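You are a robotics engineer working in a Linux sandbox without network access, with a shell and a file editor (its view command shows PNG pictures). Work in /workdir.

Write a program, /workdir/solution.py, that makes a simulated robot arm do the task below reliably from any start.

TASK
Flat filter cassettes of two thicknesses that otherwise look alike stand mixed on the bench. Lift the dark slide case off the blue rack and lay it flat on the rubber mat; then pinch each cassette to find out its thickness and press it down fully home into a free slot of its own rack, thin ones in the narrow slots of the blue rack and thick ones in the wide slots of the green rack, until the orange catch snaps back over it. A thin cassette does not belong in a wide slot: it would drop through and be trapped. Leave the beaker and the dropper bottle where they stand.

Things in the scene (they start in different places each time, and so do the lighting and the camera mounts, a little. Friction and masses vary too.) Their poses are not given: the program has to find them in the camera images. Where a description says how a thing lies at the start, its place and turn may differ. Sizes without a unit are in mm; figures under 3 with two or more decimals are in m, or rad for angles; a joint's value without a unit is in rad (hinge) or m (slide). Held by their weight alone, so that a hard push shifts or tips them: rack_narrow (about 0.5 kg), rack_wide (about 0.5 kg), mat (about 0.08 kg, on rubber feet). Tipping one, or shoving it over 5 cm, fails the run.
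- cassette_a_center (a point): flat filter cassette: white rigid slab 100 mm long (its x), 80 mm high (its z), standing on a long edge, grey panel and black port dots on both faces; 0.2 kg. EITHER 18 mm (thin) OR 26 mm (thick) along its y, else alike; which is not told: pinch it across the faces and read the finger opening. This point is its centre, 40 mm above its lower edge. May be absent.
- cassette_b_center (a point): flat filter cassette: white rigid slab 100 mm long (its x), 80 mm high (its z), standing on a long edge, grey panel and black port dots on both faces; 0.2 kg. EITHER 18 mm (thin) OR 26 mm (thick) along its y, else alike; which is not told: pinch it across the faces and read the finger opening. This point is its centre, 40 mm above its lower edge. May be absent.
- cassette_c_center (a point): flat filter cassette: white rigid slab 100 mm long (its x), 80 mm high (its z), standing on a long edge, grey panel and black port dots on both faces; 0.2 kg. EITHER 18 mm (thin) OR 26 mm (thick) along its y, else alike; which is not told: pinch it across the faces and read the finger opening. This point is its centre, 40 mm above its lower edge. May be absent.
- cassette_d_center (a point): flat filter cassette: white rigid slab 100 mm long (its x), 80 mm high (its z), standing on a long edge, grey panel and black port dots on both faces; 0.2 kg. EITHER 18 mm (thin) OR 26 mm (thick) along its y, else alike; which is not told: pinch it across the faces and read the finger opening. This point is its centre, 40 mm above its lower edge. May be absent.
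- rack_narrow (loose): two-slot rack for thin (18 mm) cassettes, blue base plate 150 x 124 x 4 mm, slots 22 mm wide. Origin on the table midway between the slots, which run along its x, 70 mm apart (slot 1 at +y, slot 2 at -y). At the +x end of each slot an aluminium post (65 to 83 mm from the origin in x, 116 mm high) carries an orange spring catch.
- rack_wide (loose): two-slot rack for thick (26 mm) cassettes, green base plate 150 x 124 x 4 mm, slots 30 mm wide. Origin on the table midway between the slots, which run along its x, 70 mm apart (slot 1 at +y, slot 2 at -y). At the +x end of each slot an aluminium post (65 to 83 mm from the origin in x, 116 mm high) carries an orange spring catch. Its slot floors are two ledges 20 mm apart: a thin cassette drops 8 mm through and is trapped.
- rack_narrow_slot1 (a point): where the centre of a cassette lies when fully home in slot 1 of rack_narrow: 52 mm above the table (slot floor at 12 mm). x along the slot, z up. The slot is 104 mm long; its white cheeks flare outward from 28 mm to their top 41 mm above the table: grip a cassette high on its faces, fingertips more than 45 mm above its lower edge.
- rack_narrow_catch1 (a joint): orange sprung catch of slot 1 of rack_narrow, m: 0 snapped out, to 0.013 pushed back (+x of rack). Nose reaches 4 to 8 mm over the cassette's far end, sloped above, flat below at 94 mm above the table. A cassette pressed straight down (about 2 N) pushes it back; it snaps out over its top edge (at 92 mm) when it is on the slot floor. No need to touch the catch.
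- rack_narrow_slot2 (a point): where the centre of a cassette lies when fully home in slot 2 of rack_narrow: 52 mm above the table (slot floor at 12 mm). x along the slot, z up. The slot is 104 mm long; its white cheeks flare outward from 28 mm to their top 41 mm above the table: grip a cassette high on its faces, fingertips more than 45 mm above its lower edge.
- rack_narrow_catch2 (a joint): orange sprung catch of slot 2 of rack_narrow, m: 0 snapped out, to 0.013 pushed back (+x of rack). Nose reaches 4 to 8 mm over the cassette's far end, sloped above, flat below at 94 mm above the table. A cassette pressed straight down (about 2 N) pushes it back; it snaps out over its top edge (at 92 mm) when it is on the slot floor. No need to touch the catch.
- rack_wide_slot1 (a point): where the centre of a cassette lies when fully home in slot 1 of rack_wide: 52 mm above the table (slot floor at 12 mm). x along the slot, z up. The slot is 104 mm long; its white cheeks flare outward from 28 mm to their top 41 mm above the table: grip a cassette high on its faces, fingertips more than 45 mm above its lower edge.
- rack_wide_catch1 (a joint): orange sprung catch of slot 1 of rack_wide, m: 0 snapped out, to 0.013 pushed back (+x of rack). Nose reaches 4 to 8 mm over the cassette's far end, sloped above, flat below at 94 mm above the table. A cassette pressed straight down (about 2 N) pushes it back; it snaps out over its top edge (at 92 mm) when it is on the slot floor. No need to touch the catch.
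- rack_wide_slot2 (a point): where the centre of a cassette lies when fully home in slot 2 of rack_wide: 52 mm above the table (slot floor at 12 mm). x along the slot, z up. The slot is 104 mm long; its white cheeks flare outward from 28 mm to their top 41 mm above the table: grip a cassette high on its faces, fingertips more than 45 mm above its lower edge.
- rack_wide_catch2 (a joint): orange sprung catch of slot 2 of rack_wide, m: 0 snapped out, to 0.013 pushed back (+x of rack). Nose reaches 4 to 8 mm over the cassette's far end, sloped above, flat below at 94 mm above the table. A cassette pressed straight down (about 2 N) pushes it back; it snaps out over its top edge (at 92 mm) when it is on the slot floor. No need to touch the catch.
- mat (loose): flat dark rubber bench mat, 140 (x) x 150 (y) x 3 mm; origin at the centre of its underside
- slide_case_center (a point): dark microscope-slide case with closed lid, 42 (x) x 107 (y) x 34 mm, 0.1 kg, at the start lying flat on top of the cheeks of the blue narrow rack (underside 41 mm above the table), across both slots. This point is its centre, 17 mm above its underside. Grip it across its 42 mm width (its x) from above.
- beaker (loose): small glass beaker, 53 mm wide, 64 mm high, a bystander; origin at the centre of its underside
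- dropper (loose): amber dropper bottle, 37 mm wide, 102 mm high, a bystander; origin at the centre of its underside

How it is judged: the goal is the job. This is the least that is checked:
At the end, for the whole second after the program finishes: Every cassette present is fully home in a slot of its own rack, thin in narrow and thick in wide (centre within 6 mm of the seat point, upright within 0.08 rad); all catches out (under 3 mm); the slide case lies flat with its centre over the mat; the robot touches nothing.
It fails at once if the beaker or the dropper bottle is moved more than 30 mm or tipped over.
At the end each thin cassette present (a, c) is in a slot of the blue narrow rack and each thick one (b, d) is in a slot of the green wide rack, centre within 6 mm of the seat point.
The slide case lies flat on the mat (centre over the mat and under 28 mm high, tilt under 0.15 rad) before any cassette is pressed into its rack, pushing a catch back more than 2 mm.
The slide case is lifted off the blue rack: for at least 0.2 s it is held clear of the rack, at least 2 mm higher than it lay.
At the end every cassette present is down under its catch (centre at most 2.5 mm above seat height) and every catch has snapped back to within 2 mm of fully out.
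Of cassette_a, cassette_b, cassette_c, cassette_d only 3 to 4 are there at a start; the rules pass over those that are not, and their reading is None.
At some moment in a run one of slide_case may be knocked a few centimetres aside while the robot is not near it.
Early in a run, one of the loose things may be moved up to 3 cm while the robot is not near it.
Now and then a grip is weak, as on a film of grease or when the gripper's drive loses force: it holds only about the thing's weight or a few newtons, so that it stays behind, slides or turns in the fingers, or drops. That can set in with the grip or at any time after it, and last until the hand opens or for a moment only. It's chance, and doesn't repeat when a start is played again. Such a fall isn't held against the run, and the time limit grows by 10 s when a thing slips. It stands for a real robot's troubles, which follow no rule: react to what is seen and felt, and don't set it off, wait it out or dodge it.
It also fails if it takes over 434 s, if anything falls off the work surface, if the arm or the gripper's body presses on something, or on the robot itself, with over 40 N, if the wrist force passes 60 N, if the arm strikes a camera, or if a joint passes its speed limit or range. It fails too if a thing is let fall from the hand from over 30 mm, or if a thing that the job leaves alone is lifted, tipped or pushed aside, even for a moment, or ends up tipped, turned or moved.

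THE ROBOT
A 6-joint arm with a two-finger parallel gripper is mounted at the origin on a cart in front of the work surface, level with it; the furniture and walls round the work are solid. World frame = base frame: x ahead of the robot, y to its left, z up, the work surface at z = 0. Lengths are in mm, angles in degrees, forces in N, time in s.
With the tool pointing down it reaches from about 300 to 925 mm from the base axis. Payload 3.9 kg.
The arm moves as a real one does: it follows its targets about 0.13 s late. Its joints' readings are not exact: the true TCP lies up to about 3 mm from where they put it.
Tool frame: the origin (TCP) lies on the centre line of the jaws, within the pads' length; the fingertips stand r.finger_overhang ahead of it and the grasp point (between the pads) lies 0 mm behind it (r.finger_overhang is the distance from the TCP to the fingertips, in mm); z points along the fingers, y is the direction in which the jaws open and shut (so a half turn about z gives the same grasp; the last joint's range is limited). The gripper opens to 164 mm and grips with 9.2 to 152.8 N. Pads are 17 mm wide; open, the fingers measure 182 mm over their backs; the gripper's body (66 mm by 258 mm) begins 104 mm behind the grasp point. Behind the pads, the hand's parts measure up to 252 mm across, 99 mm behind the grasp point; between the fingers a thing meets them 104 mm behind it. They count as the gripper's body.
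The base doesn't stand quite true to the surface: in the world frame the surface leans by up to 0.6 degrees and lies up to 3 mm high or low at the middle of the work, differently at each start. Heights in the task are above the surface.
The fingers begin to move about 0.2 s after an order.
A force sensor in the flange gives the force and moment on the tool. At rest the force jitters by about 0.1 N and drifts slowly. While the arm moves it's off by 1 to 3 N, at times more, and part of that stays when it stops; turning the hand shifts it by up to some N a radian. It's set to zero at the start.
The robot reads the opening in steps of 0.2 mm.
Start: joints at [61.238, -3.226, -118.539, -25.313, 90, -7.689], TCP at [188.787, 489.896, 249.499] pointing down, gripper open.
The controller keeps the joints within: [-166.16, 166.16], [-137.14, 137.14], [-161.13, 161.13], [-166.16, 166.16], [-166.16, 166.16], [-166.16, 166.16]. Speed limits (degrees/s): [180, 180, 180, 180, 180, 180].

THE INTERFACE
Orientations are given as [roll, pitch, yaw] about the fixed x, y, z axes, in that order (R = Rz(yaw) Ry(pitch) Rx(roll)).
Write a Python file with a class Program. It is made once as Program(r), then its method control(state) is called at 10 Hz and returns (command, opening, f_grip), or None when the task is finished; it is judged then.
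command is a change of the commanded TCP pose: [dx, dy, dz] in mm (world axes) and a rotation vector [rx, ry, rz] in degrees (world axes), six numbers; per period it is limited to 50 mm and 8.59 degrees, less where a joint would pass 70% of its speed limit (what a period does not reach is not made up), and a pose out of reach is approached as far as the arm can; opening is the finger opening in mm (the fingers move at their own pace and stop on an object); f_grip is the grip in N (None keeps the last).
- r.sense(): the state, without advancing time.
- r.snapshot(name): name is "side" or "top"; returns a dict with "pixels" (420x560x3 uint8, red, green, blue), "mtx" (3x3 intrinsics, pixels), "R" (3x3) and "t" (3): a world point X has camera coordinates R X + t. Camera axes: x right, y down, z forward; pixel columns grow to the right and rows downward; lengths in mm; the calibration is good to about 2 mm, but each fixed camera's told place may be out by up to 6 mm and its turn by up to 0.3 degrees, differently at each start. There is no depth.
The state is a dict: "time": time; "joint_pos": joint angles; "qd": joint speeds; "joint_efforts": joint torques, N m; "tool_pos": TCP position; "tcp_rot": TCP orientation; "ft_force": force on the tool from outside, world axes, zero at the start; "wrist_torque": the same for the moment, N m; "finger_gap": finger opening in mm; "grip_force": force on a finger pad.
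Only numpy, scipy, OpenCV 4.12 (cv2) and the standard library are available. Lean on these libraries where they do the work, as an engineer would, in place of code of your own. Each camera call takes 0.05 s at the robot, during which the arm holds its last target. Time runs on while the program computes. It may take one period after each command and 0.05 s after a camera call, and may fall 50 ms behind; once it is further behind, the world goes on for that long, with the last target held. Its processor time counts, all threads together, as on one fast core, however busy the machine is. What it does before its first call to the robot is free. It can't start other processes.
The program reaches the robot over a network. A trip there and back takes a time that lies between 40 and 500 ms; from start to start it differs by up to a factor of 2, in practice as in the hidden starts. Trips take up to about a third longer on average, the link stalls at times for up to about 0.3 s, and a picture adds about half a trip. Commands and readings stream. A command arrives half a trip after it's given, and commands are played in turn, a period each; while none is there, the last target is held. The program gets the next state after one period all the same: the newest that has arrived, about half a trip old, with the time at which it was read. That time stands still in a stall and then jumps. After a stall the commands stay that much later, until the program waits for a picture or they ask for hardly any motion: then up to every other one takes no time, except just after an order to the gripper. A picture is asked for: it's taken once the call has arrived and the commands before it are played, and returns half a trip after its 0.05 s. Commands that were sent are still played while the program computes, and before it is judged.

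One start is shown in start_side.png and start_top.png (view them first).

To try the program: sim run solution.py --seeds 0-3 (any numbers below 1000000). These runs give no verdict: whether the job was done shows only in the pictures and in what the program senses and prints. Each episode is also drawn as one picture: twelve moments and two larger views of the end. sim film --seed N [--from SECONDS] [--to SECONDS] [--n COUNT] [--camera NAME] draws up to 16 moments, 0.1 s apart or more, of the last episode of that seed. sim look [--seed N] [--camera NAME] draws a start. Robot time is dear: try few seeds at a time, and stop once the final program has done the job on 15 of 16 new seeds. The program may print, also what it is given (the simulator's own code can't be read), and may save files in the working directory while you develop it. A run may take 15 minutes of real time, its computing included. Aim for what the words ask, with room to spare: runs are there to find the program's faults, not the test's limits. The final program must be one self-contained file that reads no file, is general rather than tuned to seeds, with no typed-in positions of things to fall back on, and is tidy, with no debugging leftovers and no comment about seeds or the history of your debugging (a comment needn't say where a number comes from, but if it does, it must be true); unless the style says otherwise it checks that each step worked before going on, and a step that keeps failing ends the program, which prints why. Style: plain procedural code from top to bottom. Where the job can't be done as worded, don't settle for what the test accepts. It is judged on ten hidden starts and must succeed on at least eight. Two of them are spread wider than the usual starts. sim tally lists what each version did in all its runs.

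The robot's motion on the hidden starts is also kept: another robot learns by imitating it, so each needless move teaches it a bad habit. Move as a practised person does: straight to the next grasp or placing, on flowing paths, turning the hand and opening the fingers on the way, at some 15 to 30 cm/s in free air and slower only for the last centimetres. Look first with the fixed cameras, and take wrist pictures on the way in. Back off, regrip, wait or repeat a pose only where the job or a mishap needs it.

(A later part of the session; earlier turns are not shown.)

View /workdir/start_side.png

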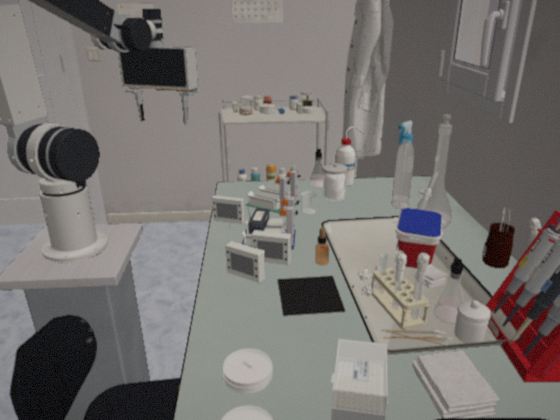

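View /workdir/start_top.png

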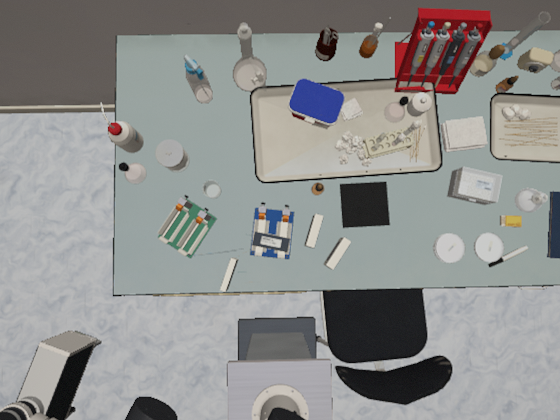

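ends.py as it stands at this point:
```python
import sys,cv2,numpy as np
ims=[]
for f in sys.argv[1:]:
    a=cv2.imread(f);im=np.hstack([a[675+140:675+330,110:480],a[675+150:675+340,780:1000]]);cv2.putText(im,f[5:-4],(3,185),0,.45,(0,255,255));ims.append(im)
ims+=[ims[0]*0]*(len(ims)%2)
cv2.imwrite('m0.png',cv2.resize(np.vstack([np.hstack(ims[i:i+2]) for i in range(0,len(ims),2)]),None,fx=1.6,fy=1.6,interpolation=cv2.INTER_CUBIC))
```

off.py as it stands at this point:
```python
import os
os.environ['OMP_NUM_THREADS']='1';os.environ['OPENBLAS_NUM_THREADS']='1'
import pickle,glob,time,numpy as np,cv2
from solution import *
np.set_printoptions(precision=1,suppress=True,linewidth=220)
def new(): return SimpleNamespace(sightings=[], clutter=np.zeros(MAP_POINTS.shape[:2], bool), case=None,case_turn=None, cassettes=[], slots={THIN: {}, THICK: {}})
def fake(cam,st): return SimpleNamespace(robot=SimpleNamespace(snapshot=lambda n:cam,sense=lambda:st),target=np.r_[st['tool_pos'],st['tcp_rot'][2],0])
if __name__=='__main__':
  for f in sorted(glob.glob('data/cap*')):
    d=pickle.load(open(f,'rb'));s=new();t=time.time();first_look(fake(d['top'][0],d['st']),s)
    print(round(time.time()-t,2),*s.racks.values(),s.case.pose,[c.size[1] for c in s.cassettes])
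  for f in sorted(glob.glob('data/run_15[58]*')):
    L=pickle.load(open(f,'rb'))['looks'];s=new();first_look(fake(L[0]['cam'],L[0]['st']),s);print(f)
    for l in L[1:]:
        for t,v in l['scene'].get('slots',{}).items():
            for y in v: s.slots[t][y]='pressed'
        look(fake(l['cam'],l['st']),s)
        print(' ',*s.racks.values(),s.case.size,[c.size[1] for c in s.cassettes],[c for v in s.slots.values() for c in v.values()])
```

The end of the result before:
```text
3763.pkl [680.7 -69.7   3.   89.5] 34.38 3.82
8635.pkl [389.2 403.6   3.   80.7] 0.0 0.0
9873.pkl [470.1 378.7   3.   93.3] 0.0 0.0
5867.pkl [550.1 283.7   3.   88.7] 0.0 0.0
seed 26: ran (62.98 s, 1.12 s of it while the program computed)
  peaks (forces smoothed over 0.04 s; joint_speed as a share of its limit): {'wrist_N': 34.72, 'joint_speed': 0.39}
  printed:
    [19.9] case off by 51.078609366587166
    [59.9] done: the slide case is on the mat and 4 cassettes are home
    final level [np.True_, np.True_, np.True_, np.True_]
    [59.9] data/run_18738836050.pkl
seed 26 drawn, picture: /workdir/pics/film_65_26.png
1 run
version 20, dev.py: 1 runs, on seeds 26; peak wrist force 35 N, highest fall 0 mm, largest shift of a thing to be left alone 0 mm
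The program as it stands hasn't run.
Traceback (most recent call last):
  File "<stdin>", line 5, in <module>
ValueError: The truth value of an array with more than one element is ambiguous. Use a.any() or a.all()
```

```bash
cd /workdir && sim run solution.py --seeds 32-35 --film && python3 ends.py pics/film_65_26.png $(ls pics/film_*_{32,33,34,35}.png); sim tally | tail -1
```

View /workdir/m0.png

```text
seed 32: ran (46.08 s, 0.89 s of it while the program computed)
  peaks (forces smoothed over 0.04 s; joint_speed as a share of its limit): {'wrist_N': 26.96, 'joint_speed': 0.46}
  printed:
    done: the slide case is on the mat and 4 cassettes are home
seed 33: ran (63.73 s, 0.99 s of it while the program computed)
  peaks (forces smoothed over 0.04 s; joint_speed as a share of its limit): {'wrist_N': 25.45, 'joint_speed': 0.48}
  printed:
    done: the slide case is on the mat and 4 cassettes are home
seed 34: ran (53.87 s, 0.91 s of it while the program computed)
  peaks (forces smoothed over 0.04 s; joint_speed as a share of its limit): {'wrist_N': 31.62, 'joint_speed': 0.46}
  printed:
    the cassette has left the fingers
    done: the slide case is on the mat and 4 cassettes are home
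seed 35: ran (50.06 s, 0.88 s of it while the program computed)
  peaks (forces smoothed over 0.04 s; joint_speed as a share of its limit): {'wrist_N': 31.48, 'joint_speed': 0.34}
  printed:
    done: the slide case is on the mat and 4 cassettes are home
seed 32 drawn, picture: /workdir/pics/film_69_32.png
seed 33 drawn, picture: /workdir/pics/film_69_33.png
seed 34 drawn, picture: /workdir/pics/film_69_34.png
seed 35 drawn, picture: /workdir/pics/film_69_35.png
4 run
version 21, solution.py as it stands: 4 runs, on seeds 32-35; peak wrist force 32 N, highest fall 0 mm, largest shift of a thing to be left alone 0 mm
```

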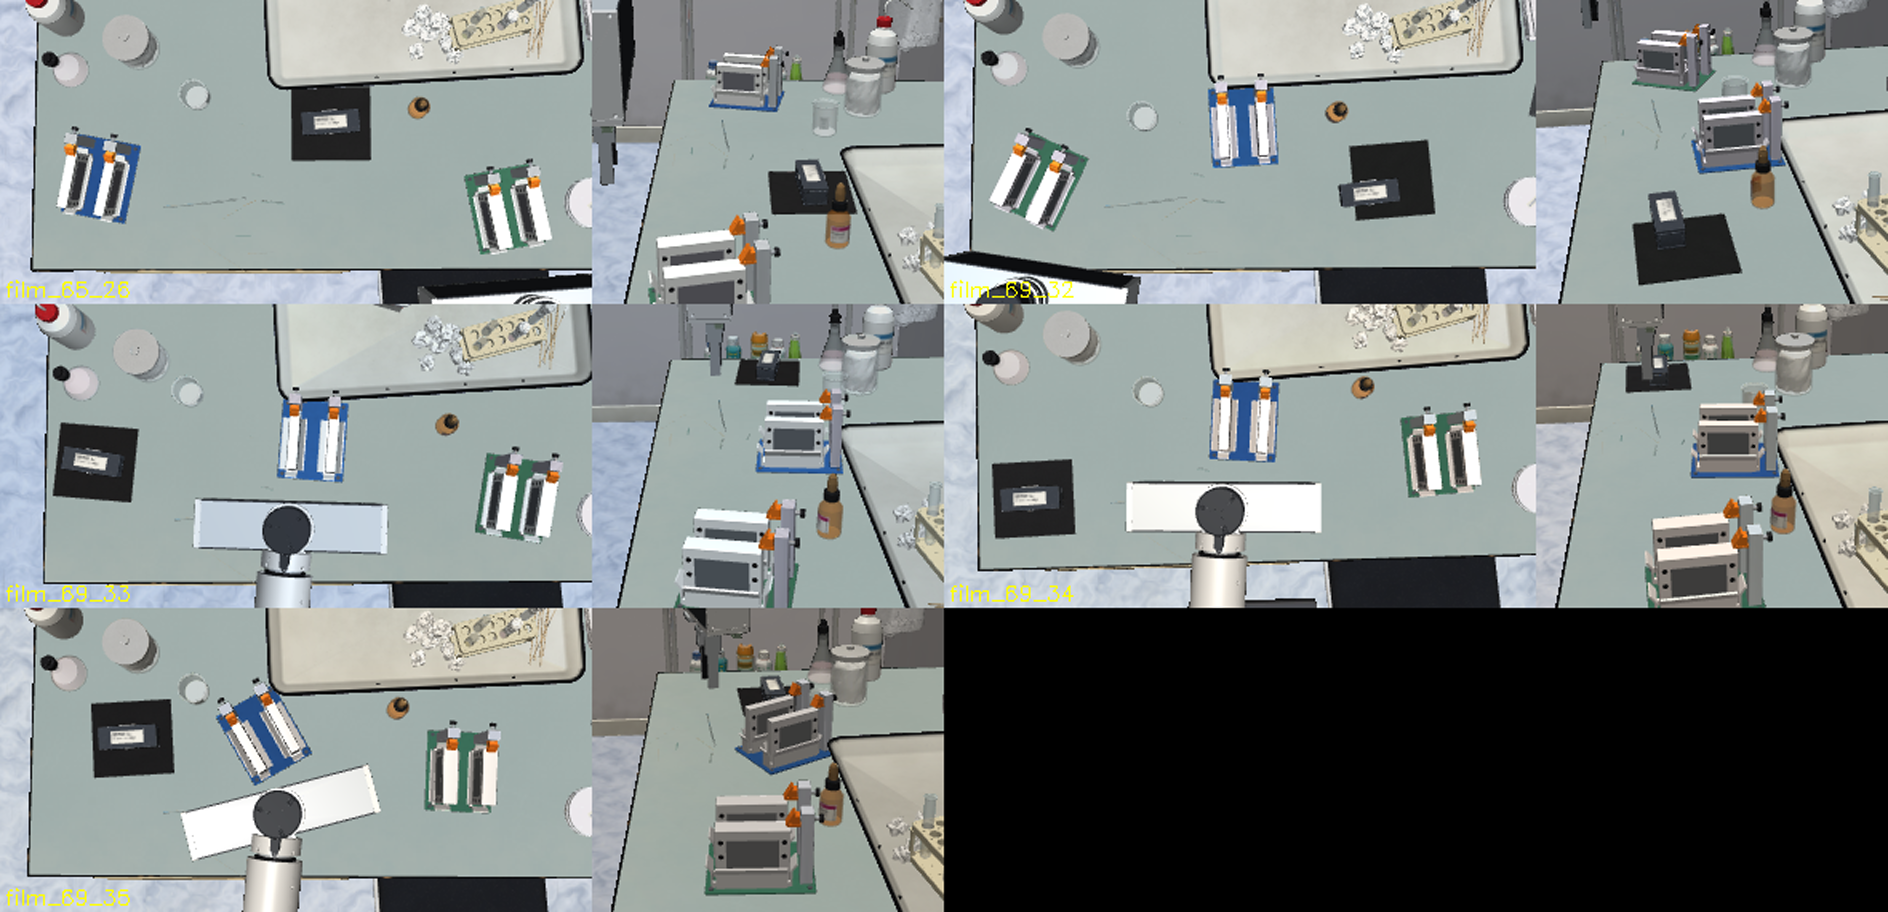

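```bash
cd /workdir && sim run solution.py --seeds 36-39 --film && python3 ends.py $(ls pics/film_*_{36,37,38,39}.png); sim tally | tail -1
```

View /workdir/m0.png

```text
seed 36: ran (56.12 s, 0.87 s of it while the program computed)
  peaks (forces smoothed over 0.04 s; joint_speed as a share of its limit): {'wrist_N': 29.07, 'joint_speed': 0.33}
  printed:
    done: the slide case is on the mat and 4 cassettes are home
seed 37: ran (51.71 s, 0.88 s of it while the program computed)
  peaks (forces smoothed over 0.04 s; joint_speed as a share of its limit): {'wrist_N': 33.31, 'joint_speed': 0.44}
  printed:
    done: the slide case is on the mat and 4 cassettes are home
seed 38: ran (50.08 s, 0.85 s of it while the program computed)
  peaks (forces smoothed over 0.04 s; joint_speed as a share of its limit): {'wrist_N': 29.25, 'joint_speed': 0.44}
  printed:
    done: the slide case is on the mat and 4 cassettes are home
seed 39: ran (51.94 s, 0.78 s of it while the program computed)
  peaks (forces smoothed over 0.04 s; joint_speed as a share of its limit): {'wrist_N': 30.85, 'joint_speed': 0.31}
  printed:
    done: the slide case is on the mat and 4 cassettes are home
seed 36 drawn, picture: /workdir/pics/film_73_36.png
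seed 37 drawn, picture: /workdir/pics/film_73_37.png
seed 38 drawn, picture: /workdir/pics/film_73_38.png
seed 39 drawn, picture: /workdir/pics/film_73_39.png
4 run
version 21, solution.py as it stands: 8 runs, on seeds 32-39; peak wrist force 33 N, highest fall 0 mm, largest shift of a thing to be left alone 0 mm
```

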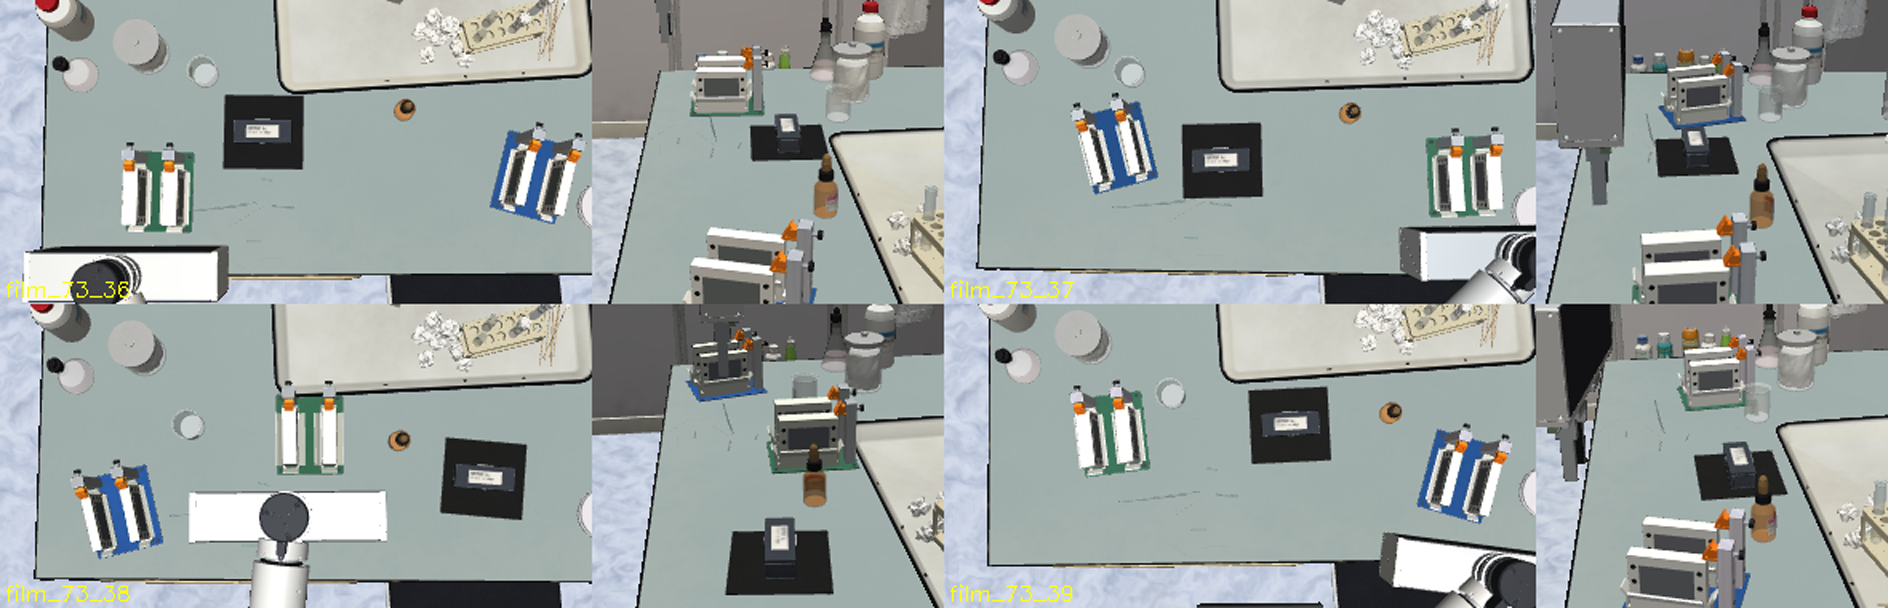

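```bash
cd /workdir && sim run solution.py --seeds 40-43 --film && python3 ends.py $(ls pics/film_*_{40,41,42,43}.png); sim tally | tail -1
```

View /workdir/m0.png

```text
seed 40: ran (61.56 s, 0.92 s of it while the program computed)
  peaks (forces smoothed over 0.04 s; joint_speed as a share of its limit): {'wrist_N': 30.39, 'joint_speed': 0.37}
  printed:
    the slide case is not in the fingers
    the grip is weak: gripping again
    done: the slide case is on the mat and 3 cassettes are home
seed 41: ran (1.9 s)
  peaks (forces smoothed over 0.04 s; joint_speed as a share of its limit): {'wrist_N': 0.04, 'joint_speed': 0.0}
  printed:
    stopped: cannot find the two racks and the mat
seed 42: ran (48.11 s, 0.79 s of it while the program computed)
  peaks (forces smoothed over 0.04 s; joint_speed as a share of its limit): {'wrist_N': 26.51, 'joint_speed': 0.49}
  printed:
    done: the slide case is on the mat and 3 cassettes are home
seed 43: ran (57.48 s, 0.97 s of it while the program computed)
  peaks (forces smoothed over 0.04 s; joint_speed as a share of its limit): {'wrist_N': 28.17, 'joint_speed': 0.42}
  printed:
    done: the slide case is on the mat and 4 cassettes are home
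seed 40 drawn, picture: /workdir/pics/film_77_40.png
seed 42 drawn, picture: /workdir/pics/film_77_42.png
seed 43 drawn, picture: /workdir/pics/film_77_43.png
4 run
version 21, solution.py as it stands: 12 runs, on seeds 32-43; peak wrist force 33 N, highest fall 0 mm, largest shift of a thing to be left alone 0 mm
ls: cannot access 'pics/film_*_41.png': No such file or directory
```

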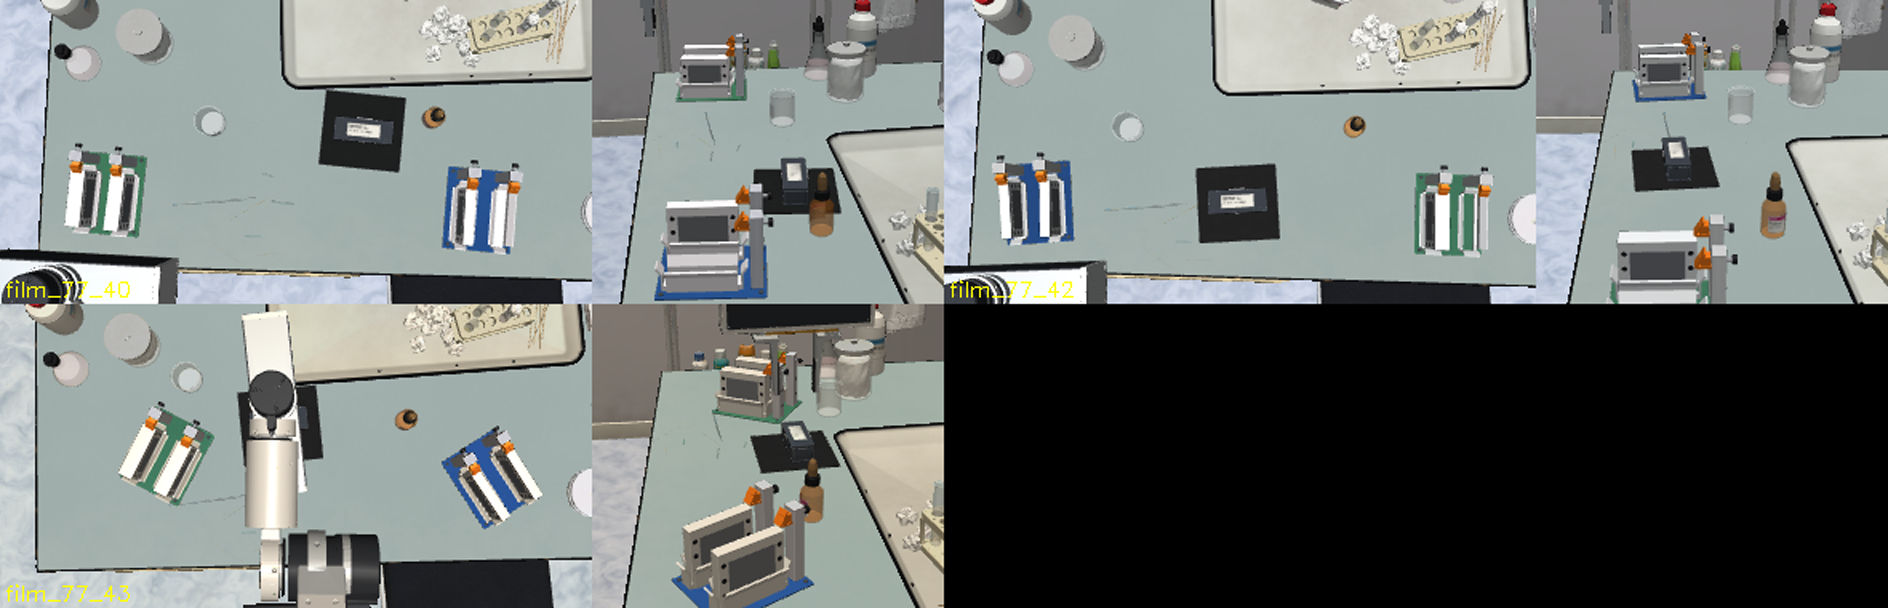

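```bash
cd /workdir && sim look --seed 41 --camera top; ls *.py; cat cap.py 2>/dev/null
```

```text
picture: /workdir/pics/look_3.png
bk.py
c0.py
cap.py
dev.py
ends.py
g1.py
geo.py
h0.py
h1.py
h2.py
hm.py
ins.py
lg.py
lk.py
mont.py
mt.py
mt2.py
off.py
pl.py
seat.py
solution.py
t1.py
v1.py
v2.py
v3.py
v4.py
zr.py
zs.py
import numpy as np, pickle, time, os
class Program:
    def __init__(s,r):
        s.r=r
        d={'st':r.sense(),'top':[r.snapshot('top') for _ in range(1)],'side':[r.snapshot('side') for _ in range(1)]}
        pickle.dump(d,open('/workdir/data/cap_%d.pkl'%time.time_ns(),'wb'))
    def control(s,st): return None
```

View /workdir/pics/look_3.png

```bash
cd /workdir && sim run cap.py --seeds 41 && python3 - <<'E'
from off import *
f=sorted(glob.glob('data/cap*'))[-1];d=pickle.load(open(f,'rb'));cam=d['top'][0];s=new()
try:first_look(fake(cam,d['st']),s)
except Failure as e:print(e)
print(f,s.racks,s.mat,s.bench_colour)
hsv=cv2.cvtColor(cam['pixels'],cv2.COLOR_RGB2HSV)
_,_,st,c=cv2.connectedComponentsWithStats(cv2.inRange(hsv,(4,110,90),(20,255,255)))
for a,p in zip(st[:,4],unproject(cam,c,105)):
    if in_reach(p) and a>2:print(a,p)
for c in outlines(morph(hsv[...,2]<0.72*s.bench_colour[0],cv2.MORPH_OPEN,5)): print(rectangle(cam,cv2.convexHull(c),3))
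cv2.imwrite('m1.png',cv2.resize(cam['pixels'][130:330,80:480,::-1],None,fx=4,fy=4,interpolation=0))
E
```

View /workdir/m1.png

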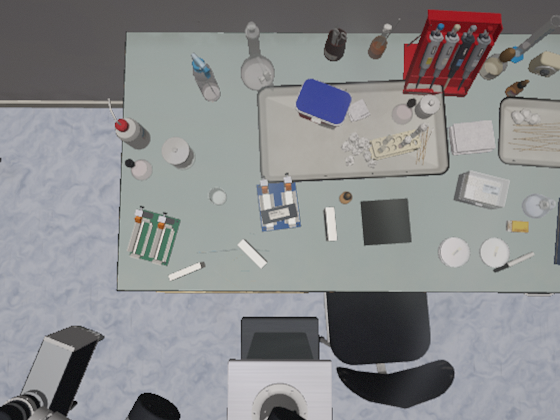

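```text
seed 41: ran (2.48 s)
  peaks (forces smoothed over 0.04 s; joint_speed as a share of its limit): {'wrist_N': 0.04, 'joint_speed': 0.0}
1 run
cannot find the two racks and the mat
data/cap_1799219120686837027.pkl {18: None, 26: array([512.3, 397.2,   0. , -14.8])} [ 575.  -330.3    0.     4.1] [158. 165. 161.]
234911 [602.3   4.7 105. ]
31 [671.7 -20.3 105. ]
8 [667.5  50.2 105. ]
37 [572.3 416.7 105. ]
34 [554.8 350.6 105. ]
(array([ -0.5, 800.2]), 90.13154205679893, 91.73375701904297, 55.467918395996094, 0.8434822276307026)
(array([ 21.5, 746. ]), 2.9735305309295654, 42.685428619384766, 33.19478225708008, 0.7202321787993813)
(array([10.2, -2.4]), 90.13154181838036, 124.41987609863281, 73.3755111694336, 0.7958964662218135)
(array([ 10.8, 380.6]), 90.13154146075249, 151.46728515625, 76.1638412475586, 0.7691957454904876)
(array([  73.6, -356.2]), 94.03014135360718, 356.4837341308594, 132.90953063964844, 0.7751186408443944)
(array([117. , 660.6]), 159.35684967041016, 279.76153564453125, 148.86305236816406, 0.7872917273756156)
(array([212.6,  -5.8]), 90.22308412194252, 252.94610595703125, 129.57894897460938, 0.9651561822678727)
(array([ 247.4, -301.4]), 90.24699422717094, 318.062744140625, 221.0806884765625, 0.9263269612699871)
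(array([ 521. , -869.8]), 177.1612777709961, 148.8096160888672, 15.75671100616455, 0.7434033701631906)
(array([588.2,  49.4]), 0.4929733872413635, 34.775665283203125, 18.90142250061035, 0.9226106018841215)
(array([592.5, 419. ]), 90.32199811935425, 28.80807113647461, 22.068801879882812, 0.8794151999490293)
(array([607.7, -37.2]), 0.31737709045410156, 34.815738677978516, 22.086509704589844, 0.8963912579162222)
(array([ 575. , -330.3]), 94.05666255950928, 149.28335571289062, 139.18508911132812, 0.9843856737533168)
(array([830.9, 447.9]), 142.0780487060547, 67.60716247558594, 49.10808181762695, 0.8144087900472631)
(array([1009.6, -758.7]), 138.28142929077148, 85.41069030761719, 40.75421142578125, 0.6957056121782516)
(array([1024.4, -578.1]), 82.0652847290039, 69.0886001586914, 26.089975357055664, 0.8379447353255458)
(array([1082. , -846.9]), 71.2518081665039, 80.45918273925781, 52.88615036010742, 0.7340046530635687)
(array([1116.9, -730.8]), 133.2563705444336, 53.01047134399414, 39.15431213378906, 0.805816777860349)
(array([1138.7,   91.2]), 6.040692329406738, 62.35059356689453, 34.0467414855957, 0.913566748130698)
(array([1147.9, -315.4]), 151.32593536376953, 88.14418029785156, 45.68669891357422, 0.7733605801905297)
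(array([1203.6, -657.4]), 0.5080779790878296, 51.176719665527344, 39.35548400878906, 0.8926387429398928)
(array([1209.7, -552.6]), 178.45389556884766, 51.221221923828125, 39.46257400512695, 0.8667807218736427)
(array([1134. ,    1.4]), 90.53191381692886, 1839.566162109375, 336.42315673828125, 0.857834359236232)
```

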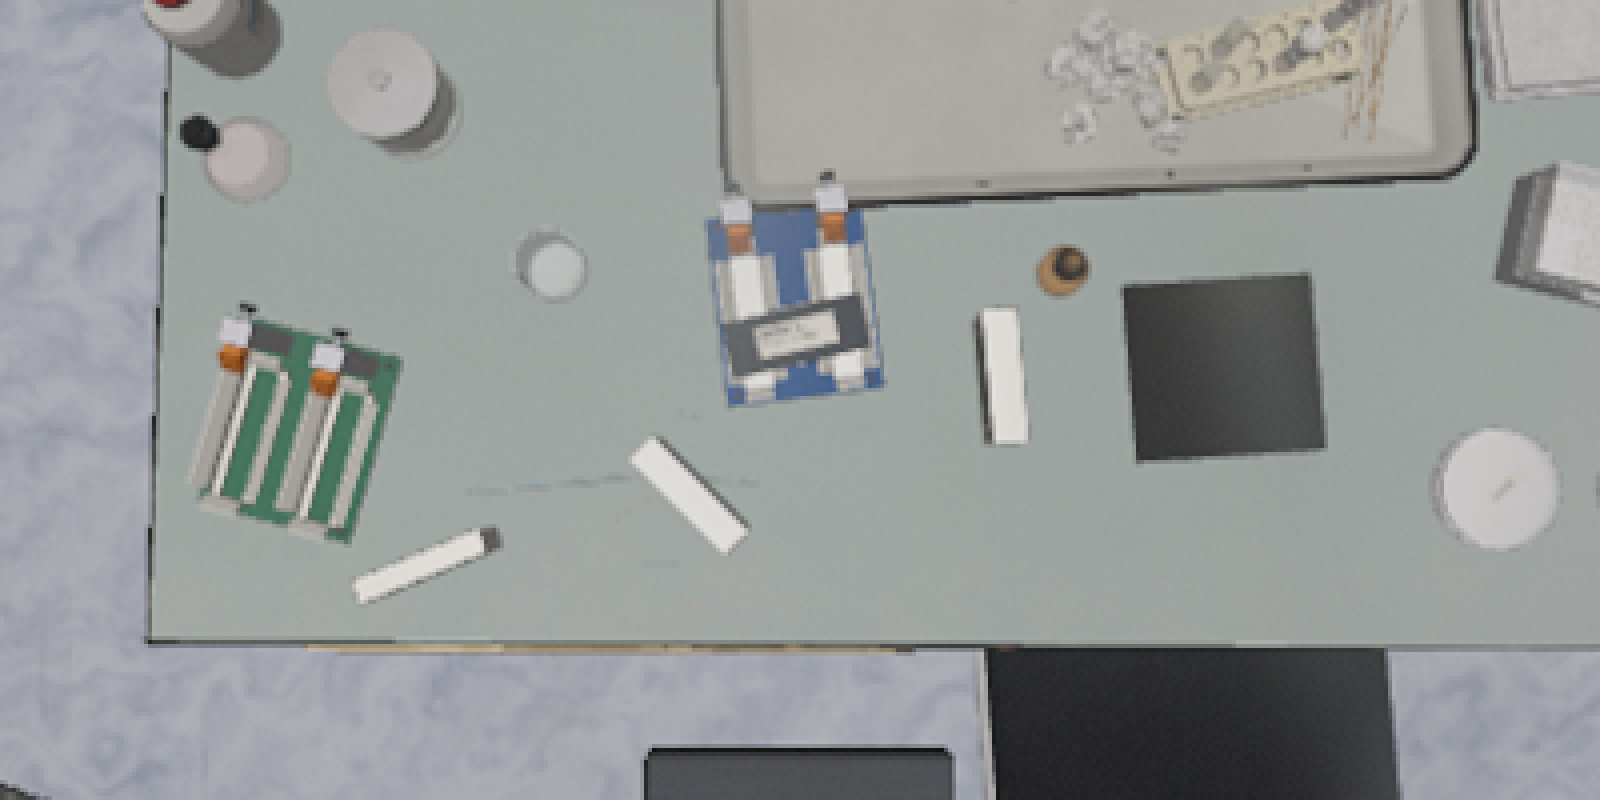

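```bash
cd /workdir && sim run cap.py --seeds 100-139 | tail -3; cat > mg.py <<'E'
from off import *
for n,f in enumerate(sorted(glob.glob('data/cap*'))):
    d=pickle.load(open(f,'rb'));cam=d['top'][0];s=new()
    try:first_look(fake(cam,d['st']),s)
    except Failure as e:print(n,e,s.racks,s.mat);continue
    px=cam['pixels'];hsv=cv2.cvtColor(px,cv2.COLOR_RGB2HSV);b=s.bench_colour
    cat=[np.median(sample(px,cam,place(r,[(x,y+dy,94+2*(x-44.5)) for x in (48,51,54) for dy in (-3,0,3)])),0) for r in s.racks.values() for y in SLOT_Y]
    cat=np.array(cat)
    lid=np.median(sample(hsv[...,2],cam,place(s.case.pose,[(x,y,34) for x in (-45,-40,40,45) for y in (-12,0,12)])))/b[0] if s.case else -1
    mat=np.percentile(hsv[...,2][silhouette(cam,MAT,s.mat)],90)/b[0]
    wh=[np.median(sample(px,cam,place(c.pose,[(x,0,80) for x in range(-40,41,5)])),0) for c in s.cassettes]
    print(n,b,'r/b %.2f r-b %.2f'%((cat[:,0]/cat[:,2].clip(1)).min(),(cat[:,0]-cat[:,2]).min()/b[0]),'lid %.2f mat %.2f'%(lid,mat),'white %.2f b/r %.2f'%(min(w[0] for w in wh)/b[0],max(w[2]/w[0] for w in wh)) if wh else '',[c.size[1] for c in s.cassettes])
E
python3 mg.py
```

```text
seed 139: ran (2.33 s)
  peaks (forces smoothed over 0.04 s; joint_speed as a share of its limit): {'wrist_N': 0.04, 'joint_speed': 0.0}
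40 run
0 [157. 167. 157.] r/b 4.88 r-b 0.78 lid 0.48 mat 0.39 white 1.27 b/r 0.93 [26, 18, 26]
1 [164. 172. 168.] r/b 4.38 r-b 0.82 lid 0.50 mat 0.27 white 1.26 b/r 0.98 [26, 26, 18, 18]
2 [144. 154. 153.] r/b 5.03 r-b 0.96 lid 0.51 mat 0.56 white 1.40 b/r 1.01 [18, 26, 18]
3 [163. 171. 169.] r/b 4.64 r-b 0.83 lid 0.53 mat 0.48 white 1.34 b/r 0.98 [26, 18, 18]
4 [162. 170. 167.] r/b 4.33 r-b 0.85 lid 0.50 mat 0.32 white 1.32 b/r 0.97 [18, 26, 26, 18]
5 [145. 154. 152.] r/b 4.85 r-b 0.89 lid 0.50 mat 0.39 white 1.40 b/r 1.00 [26, 18, 26]
6 [142. 150. 149.] r/b 2.54 r-b 0.66 lid 0.58 mat 0.45 white 1.38 b/r 1.01 [26, 18, 26, 18]
7 [151. 161. 161.] r/b 4.84 r-b 0.92 lid 0.52 mat 0.31 white 1.39 b/r 1.01 [26, 18, 18, 26]
8 [147. 155. 152.] r/b 4.44 r-b 0.93 lid 0.49 mat 0.35 white 1.40 b/r 0.99 [18, 26, 26]
9 [145. 154. 153.] r/b 4.76 r-b 0.83 lid 0.51 mat 0.33 white 1.40 b/r 1.00 [18, 26, 26, 18]
10 [163. 169. 165.] r/b 2.74 r-b 0.66 lid 0.58 mat 0.39 white 1.34 b/r 0.98 [26, 18, 18]
11 [153. 161. 158.] r/b 4.28 r-b 0.60 lid 0.50 mat 0.37 white 1.29 b/r 0.96 [18, 26, 26, 18]
12 [151. 160. 158.] r/b 2.85 r-b 0.74 lid 0.57 mat 0.43 white 1.37 b/r 1.00 [26, 18, 18]
13 [145. 153. 150.] r/b 4.57 r-b 0.86 lid 0.48 mat 0.31 white 1.40 b/r 0.99 [18, 18, 26]
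14 [164. 170. 166.] r/b 4.74 r-b 0.85 lid 0.51 mat 0.37 white 1.36 b/r 0.96 [26, 18, 26, 18]
15 [149. 158. 156.] r/b 2.40 r-b 0.64 lid 0.60 mat 0.46 white 1.37 b/r 1.00 [18, 26, 18, 26]
16 [157. 167. 165.] r/b 4.53 r-b 0.80 lid 0.51 mat 0.59 white 1.37 b/r 1.00 [26, 18, 26]
17 [141. 150. 150.] r/b 2.49 r-b 0.60 lid 0.60 mat 0.58 white 1.38 b/r 0.94 [26, 26, 18]
18 [159. 166. 161.] r/b 4.75 r-b 0.85 lid 0.49 mat 0.34 white 1.31 b/r 0.97 [26, 18, 18, 26]
19 [151. 160. 159.] r/b 2.98 r-b 0.70 lid 0.52 mat 0.44 white 1.37 b/r 1.00 [26, 18, 26]
20 cannot find the two racks and the mat {18: None, 26: array([512.3, 397.2,   0. , -14.8])} [ 575.  -330.3    0.     4.1]
21 [154. 163. 162.] r/b 2.31 r-b 0.58 lid 0.60 mat 0.51 white 1.35 b/r 1.01 [18, 26, 26]
22 [151. 159. 157.] r/b 4.85 r-b 0.82 lid 0.50 mat 0.25 white 1.38 b/r 1.00 [18, 26, 18]
23 [160. 169. 166.] r/b 2.50 r-b 0.54 lid 0.59 mat 0.43 white 1.34 b/r 0.98 [18, 26, 26]
24 [146. 153. 150.] r/b 4.68 r-b 0.96 lid 0.48 mat 0.47 white 1.40 b/r 0.99 [26, 26, 18, 18]
25 [154. 164. 162.] r/b 4.71 r-b 0.97 lid 0.51 mat 0.52 white 1.38 b/r 1.00 [18, 18, 26, 26]
26 [160. 170. 167.] r/b 4.50 r-b 0.83 lid 0.54 mat 0.47 white 1.36 b/r 0.99 [26, 18, 18, 26]
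27 [156. 164. 162.] r/b 4.59 r-b 0.85 lid 0.50 mat 0.30 white 1.37 b/r 1.00 [18, 26, 18]
28 [153. 162. 159.] r/b 4.77 r-b 0.84 lid 0.51 mat 0.50 white 1.39 b/r 1.00 [18, 26, 26, 18]
29 [144. 152. 150.] r/b 4.28 r-b 0.89 lid 0.50 mat 0.35 white 1.40 b/r 1.00 [26, 18, 26]
30 [147. 158. 155.] r/b 4.59 r-b 0.83 lid 0.50 mat 0.39 white 1.39 b/r 1.00 [18, 26, 18]
31 [143. 151. 145.] r/b 5.08 r-b 0.74 lid 0.48 mat 0.29 white 1.39 b/r 0.97 [18, 26, 18]
32 [140. 149. 142.] r/b 5.14 r-b 1.02 lid 0.48 mat 0.29 white 1.40 b/r 0.92 [26, 26, 18, 18]
33 [142. 148. 148.] r/b 4.94 r-b 0.94 lid 0.49 mat 0.46 white 1.40 b/r 1.00 [26, 18, 26]
34 [148. 158. 157.] r/b 4.62 r-b 0.90 lid 0.51 mat 0.39 white 1.40 b/r 1.00 [18, 26, 18, 26]
35 [145. 151. 149.] r/b 3.13 r-b 0.76 lid 0.53 mat 0.34 white 1.39 b/r 0.98 [18, 18, 26, 26]
36 [139. 146. 145.] r/b 5.48 r-b 0.86 lid 0.49 mat 0.58 white 1.37 b/r 0.99 [26, 18, 26, 18]
37 [151. 160. 158.] r/b 1.84 r-b 0.50 lid 0.58 mat 0.55 white 1.36 b/r 1.00 [26, 18, 18, 26]
38 [150. 158. 156.] r/b 3.40 r-b 0.75 lid 0.49 mat 0.41 white 1.39 b/r 1.00 [26, 18, 26, 18]
39 [160. 170. 166.] r/b 4.60 r-b 0.96 lid 0.51 mat 0.28 white 1.34 b/r 1.00 [18, 26, 26, 18]
40 [154. 162. 160.] r/b 4.42 r-b 0.94 lid 0.50 mat 0.50 white 1.38 b/r 0.99 [26, 18, 18, 26]
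41 [151. 159. 156.] r/b 4.32 r-b 0.90 lid 0.50 mat 0.64 white 1.38 b/r 0.99 [18, 26, 26, 18]
42 [162. 172. 168.] r/b 4.93 r-b 0.69 lid 0.51 mat 0.31 white 1.29 b/r 0.96 [18, 26, 26]
43 [156. 165. 164.] r/b 2.31 r-b 0.65 lid 0.63 mat 0.51 white 1.35 b/r 1.00 [18, 18, 26]
44 [153. 163. 161.] r/b 2.70 r-b 0.67 lid 0.59 mat 0.55 white 1.30 b/r 1.02 [18, 18, 26, 26]
45 [161. 171. 169.] r/b 4.62 r-b 0.81 lid 0.52 mat 0.40 white 1.34 b/r 0.97 [18, 26, 26, 18]
46 [155. 165. 163.] r/b 2.54 r-b 0.72 lid 0.61 mat 0.48 white 1.35 b/r 1.01 [26, 18, 26, 18]
47 [154. 162. 160.] r/b 3.07 r-b 0.77 lid 0.56 mat 0.53 white 1.37 b/r 0.99 [18, 26, 26]
48 [153. 163. 161.] r/b 4.64 r-b 0.86 lid 0.51 mat 0.51 white 1.35 b/r 0.98 [18, 18, 26, 26]
49 [164. 173. 171.] r/b 4.50 r-b 0.88 lid 0.53 mat 0.43 white 1.32 b/r 0.99 [18, 18, 26, 26]
50 [143. 150. 149.] r/b 5.19 r-b 0.73 lid 0.49 mat 0.29 white 1.36 b/r 0.96 [26, 26, 18]
51 [150. 157. 154.] r/b 4.29 r-b 0.92 lid 0.49 mat 0.31 white 1.39 b/r 0.99 [26, 18, 26]
52 [145. 153. 152.] r/b 4.79 r-b 0.83 lid 0.50 mat 0.48 white 1.40 b/r 1.00 [26, 18, 26]
53 [143. 152. 147.] r/b 5.20 r-b 0.88 lid 0.49 mat 0.33 white 1.36 b/r 0.96 [26, 18, 18, 26]
54 [157. 166. 165.] r/b 2.63 r-b 0.69 lid 0.52 mat 0.49 white 1.34 b/r 0.96 [26, 18, 18]
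55 [154. 164. 163.] r/b 2.86 r-b 0.76 lid 0.55 mat 0.55 white 1.34 b/r 1.01 [26, 18, 18]
56 [161. 168. 158.] r/b 2.80 r-b 0.60 lid 0.46 mat 0.42 white 1.28 b/r 0.91 [26, 18, 26]
57 [140. 149. 145.] r/b 4.66 r-b 0.84 lid 0.49 mat 0.47 white 1.41 b/r 0.98 [18, 26, 26]
58 [156. 165. 163.] r/b 4.63 r-b 0.81 lid 0.51 mat 0.47 white 1.37 b/r 1.00 [18, 18, 26, 26]
59 [161. 169. 166.] r/b 2.20 r-b 0.54 lid 0.63 mat 0.49 white 1.37 b/r 0.97 [18, 18, 26]
60 [155. 164. 163.] r/b 3.14 r-b 0.88 lid 0.57 mat 0.36 white 1.37 b/r 1.00 [26, 18, 18]
```

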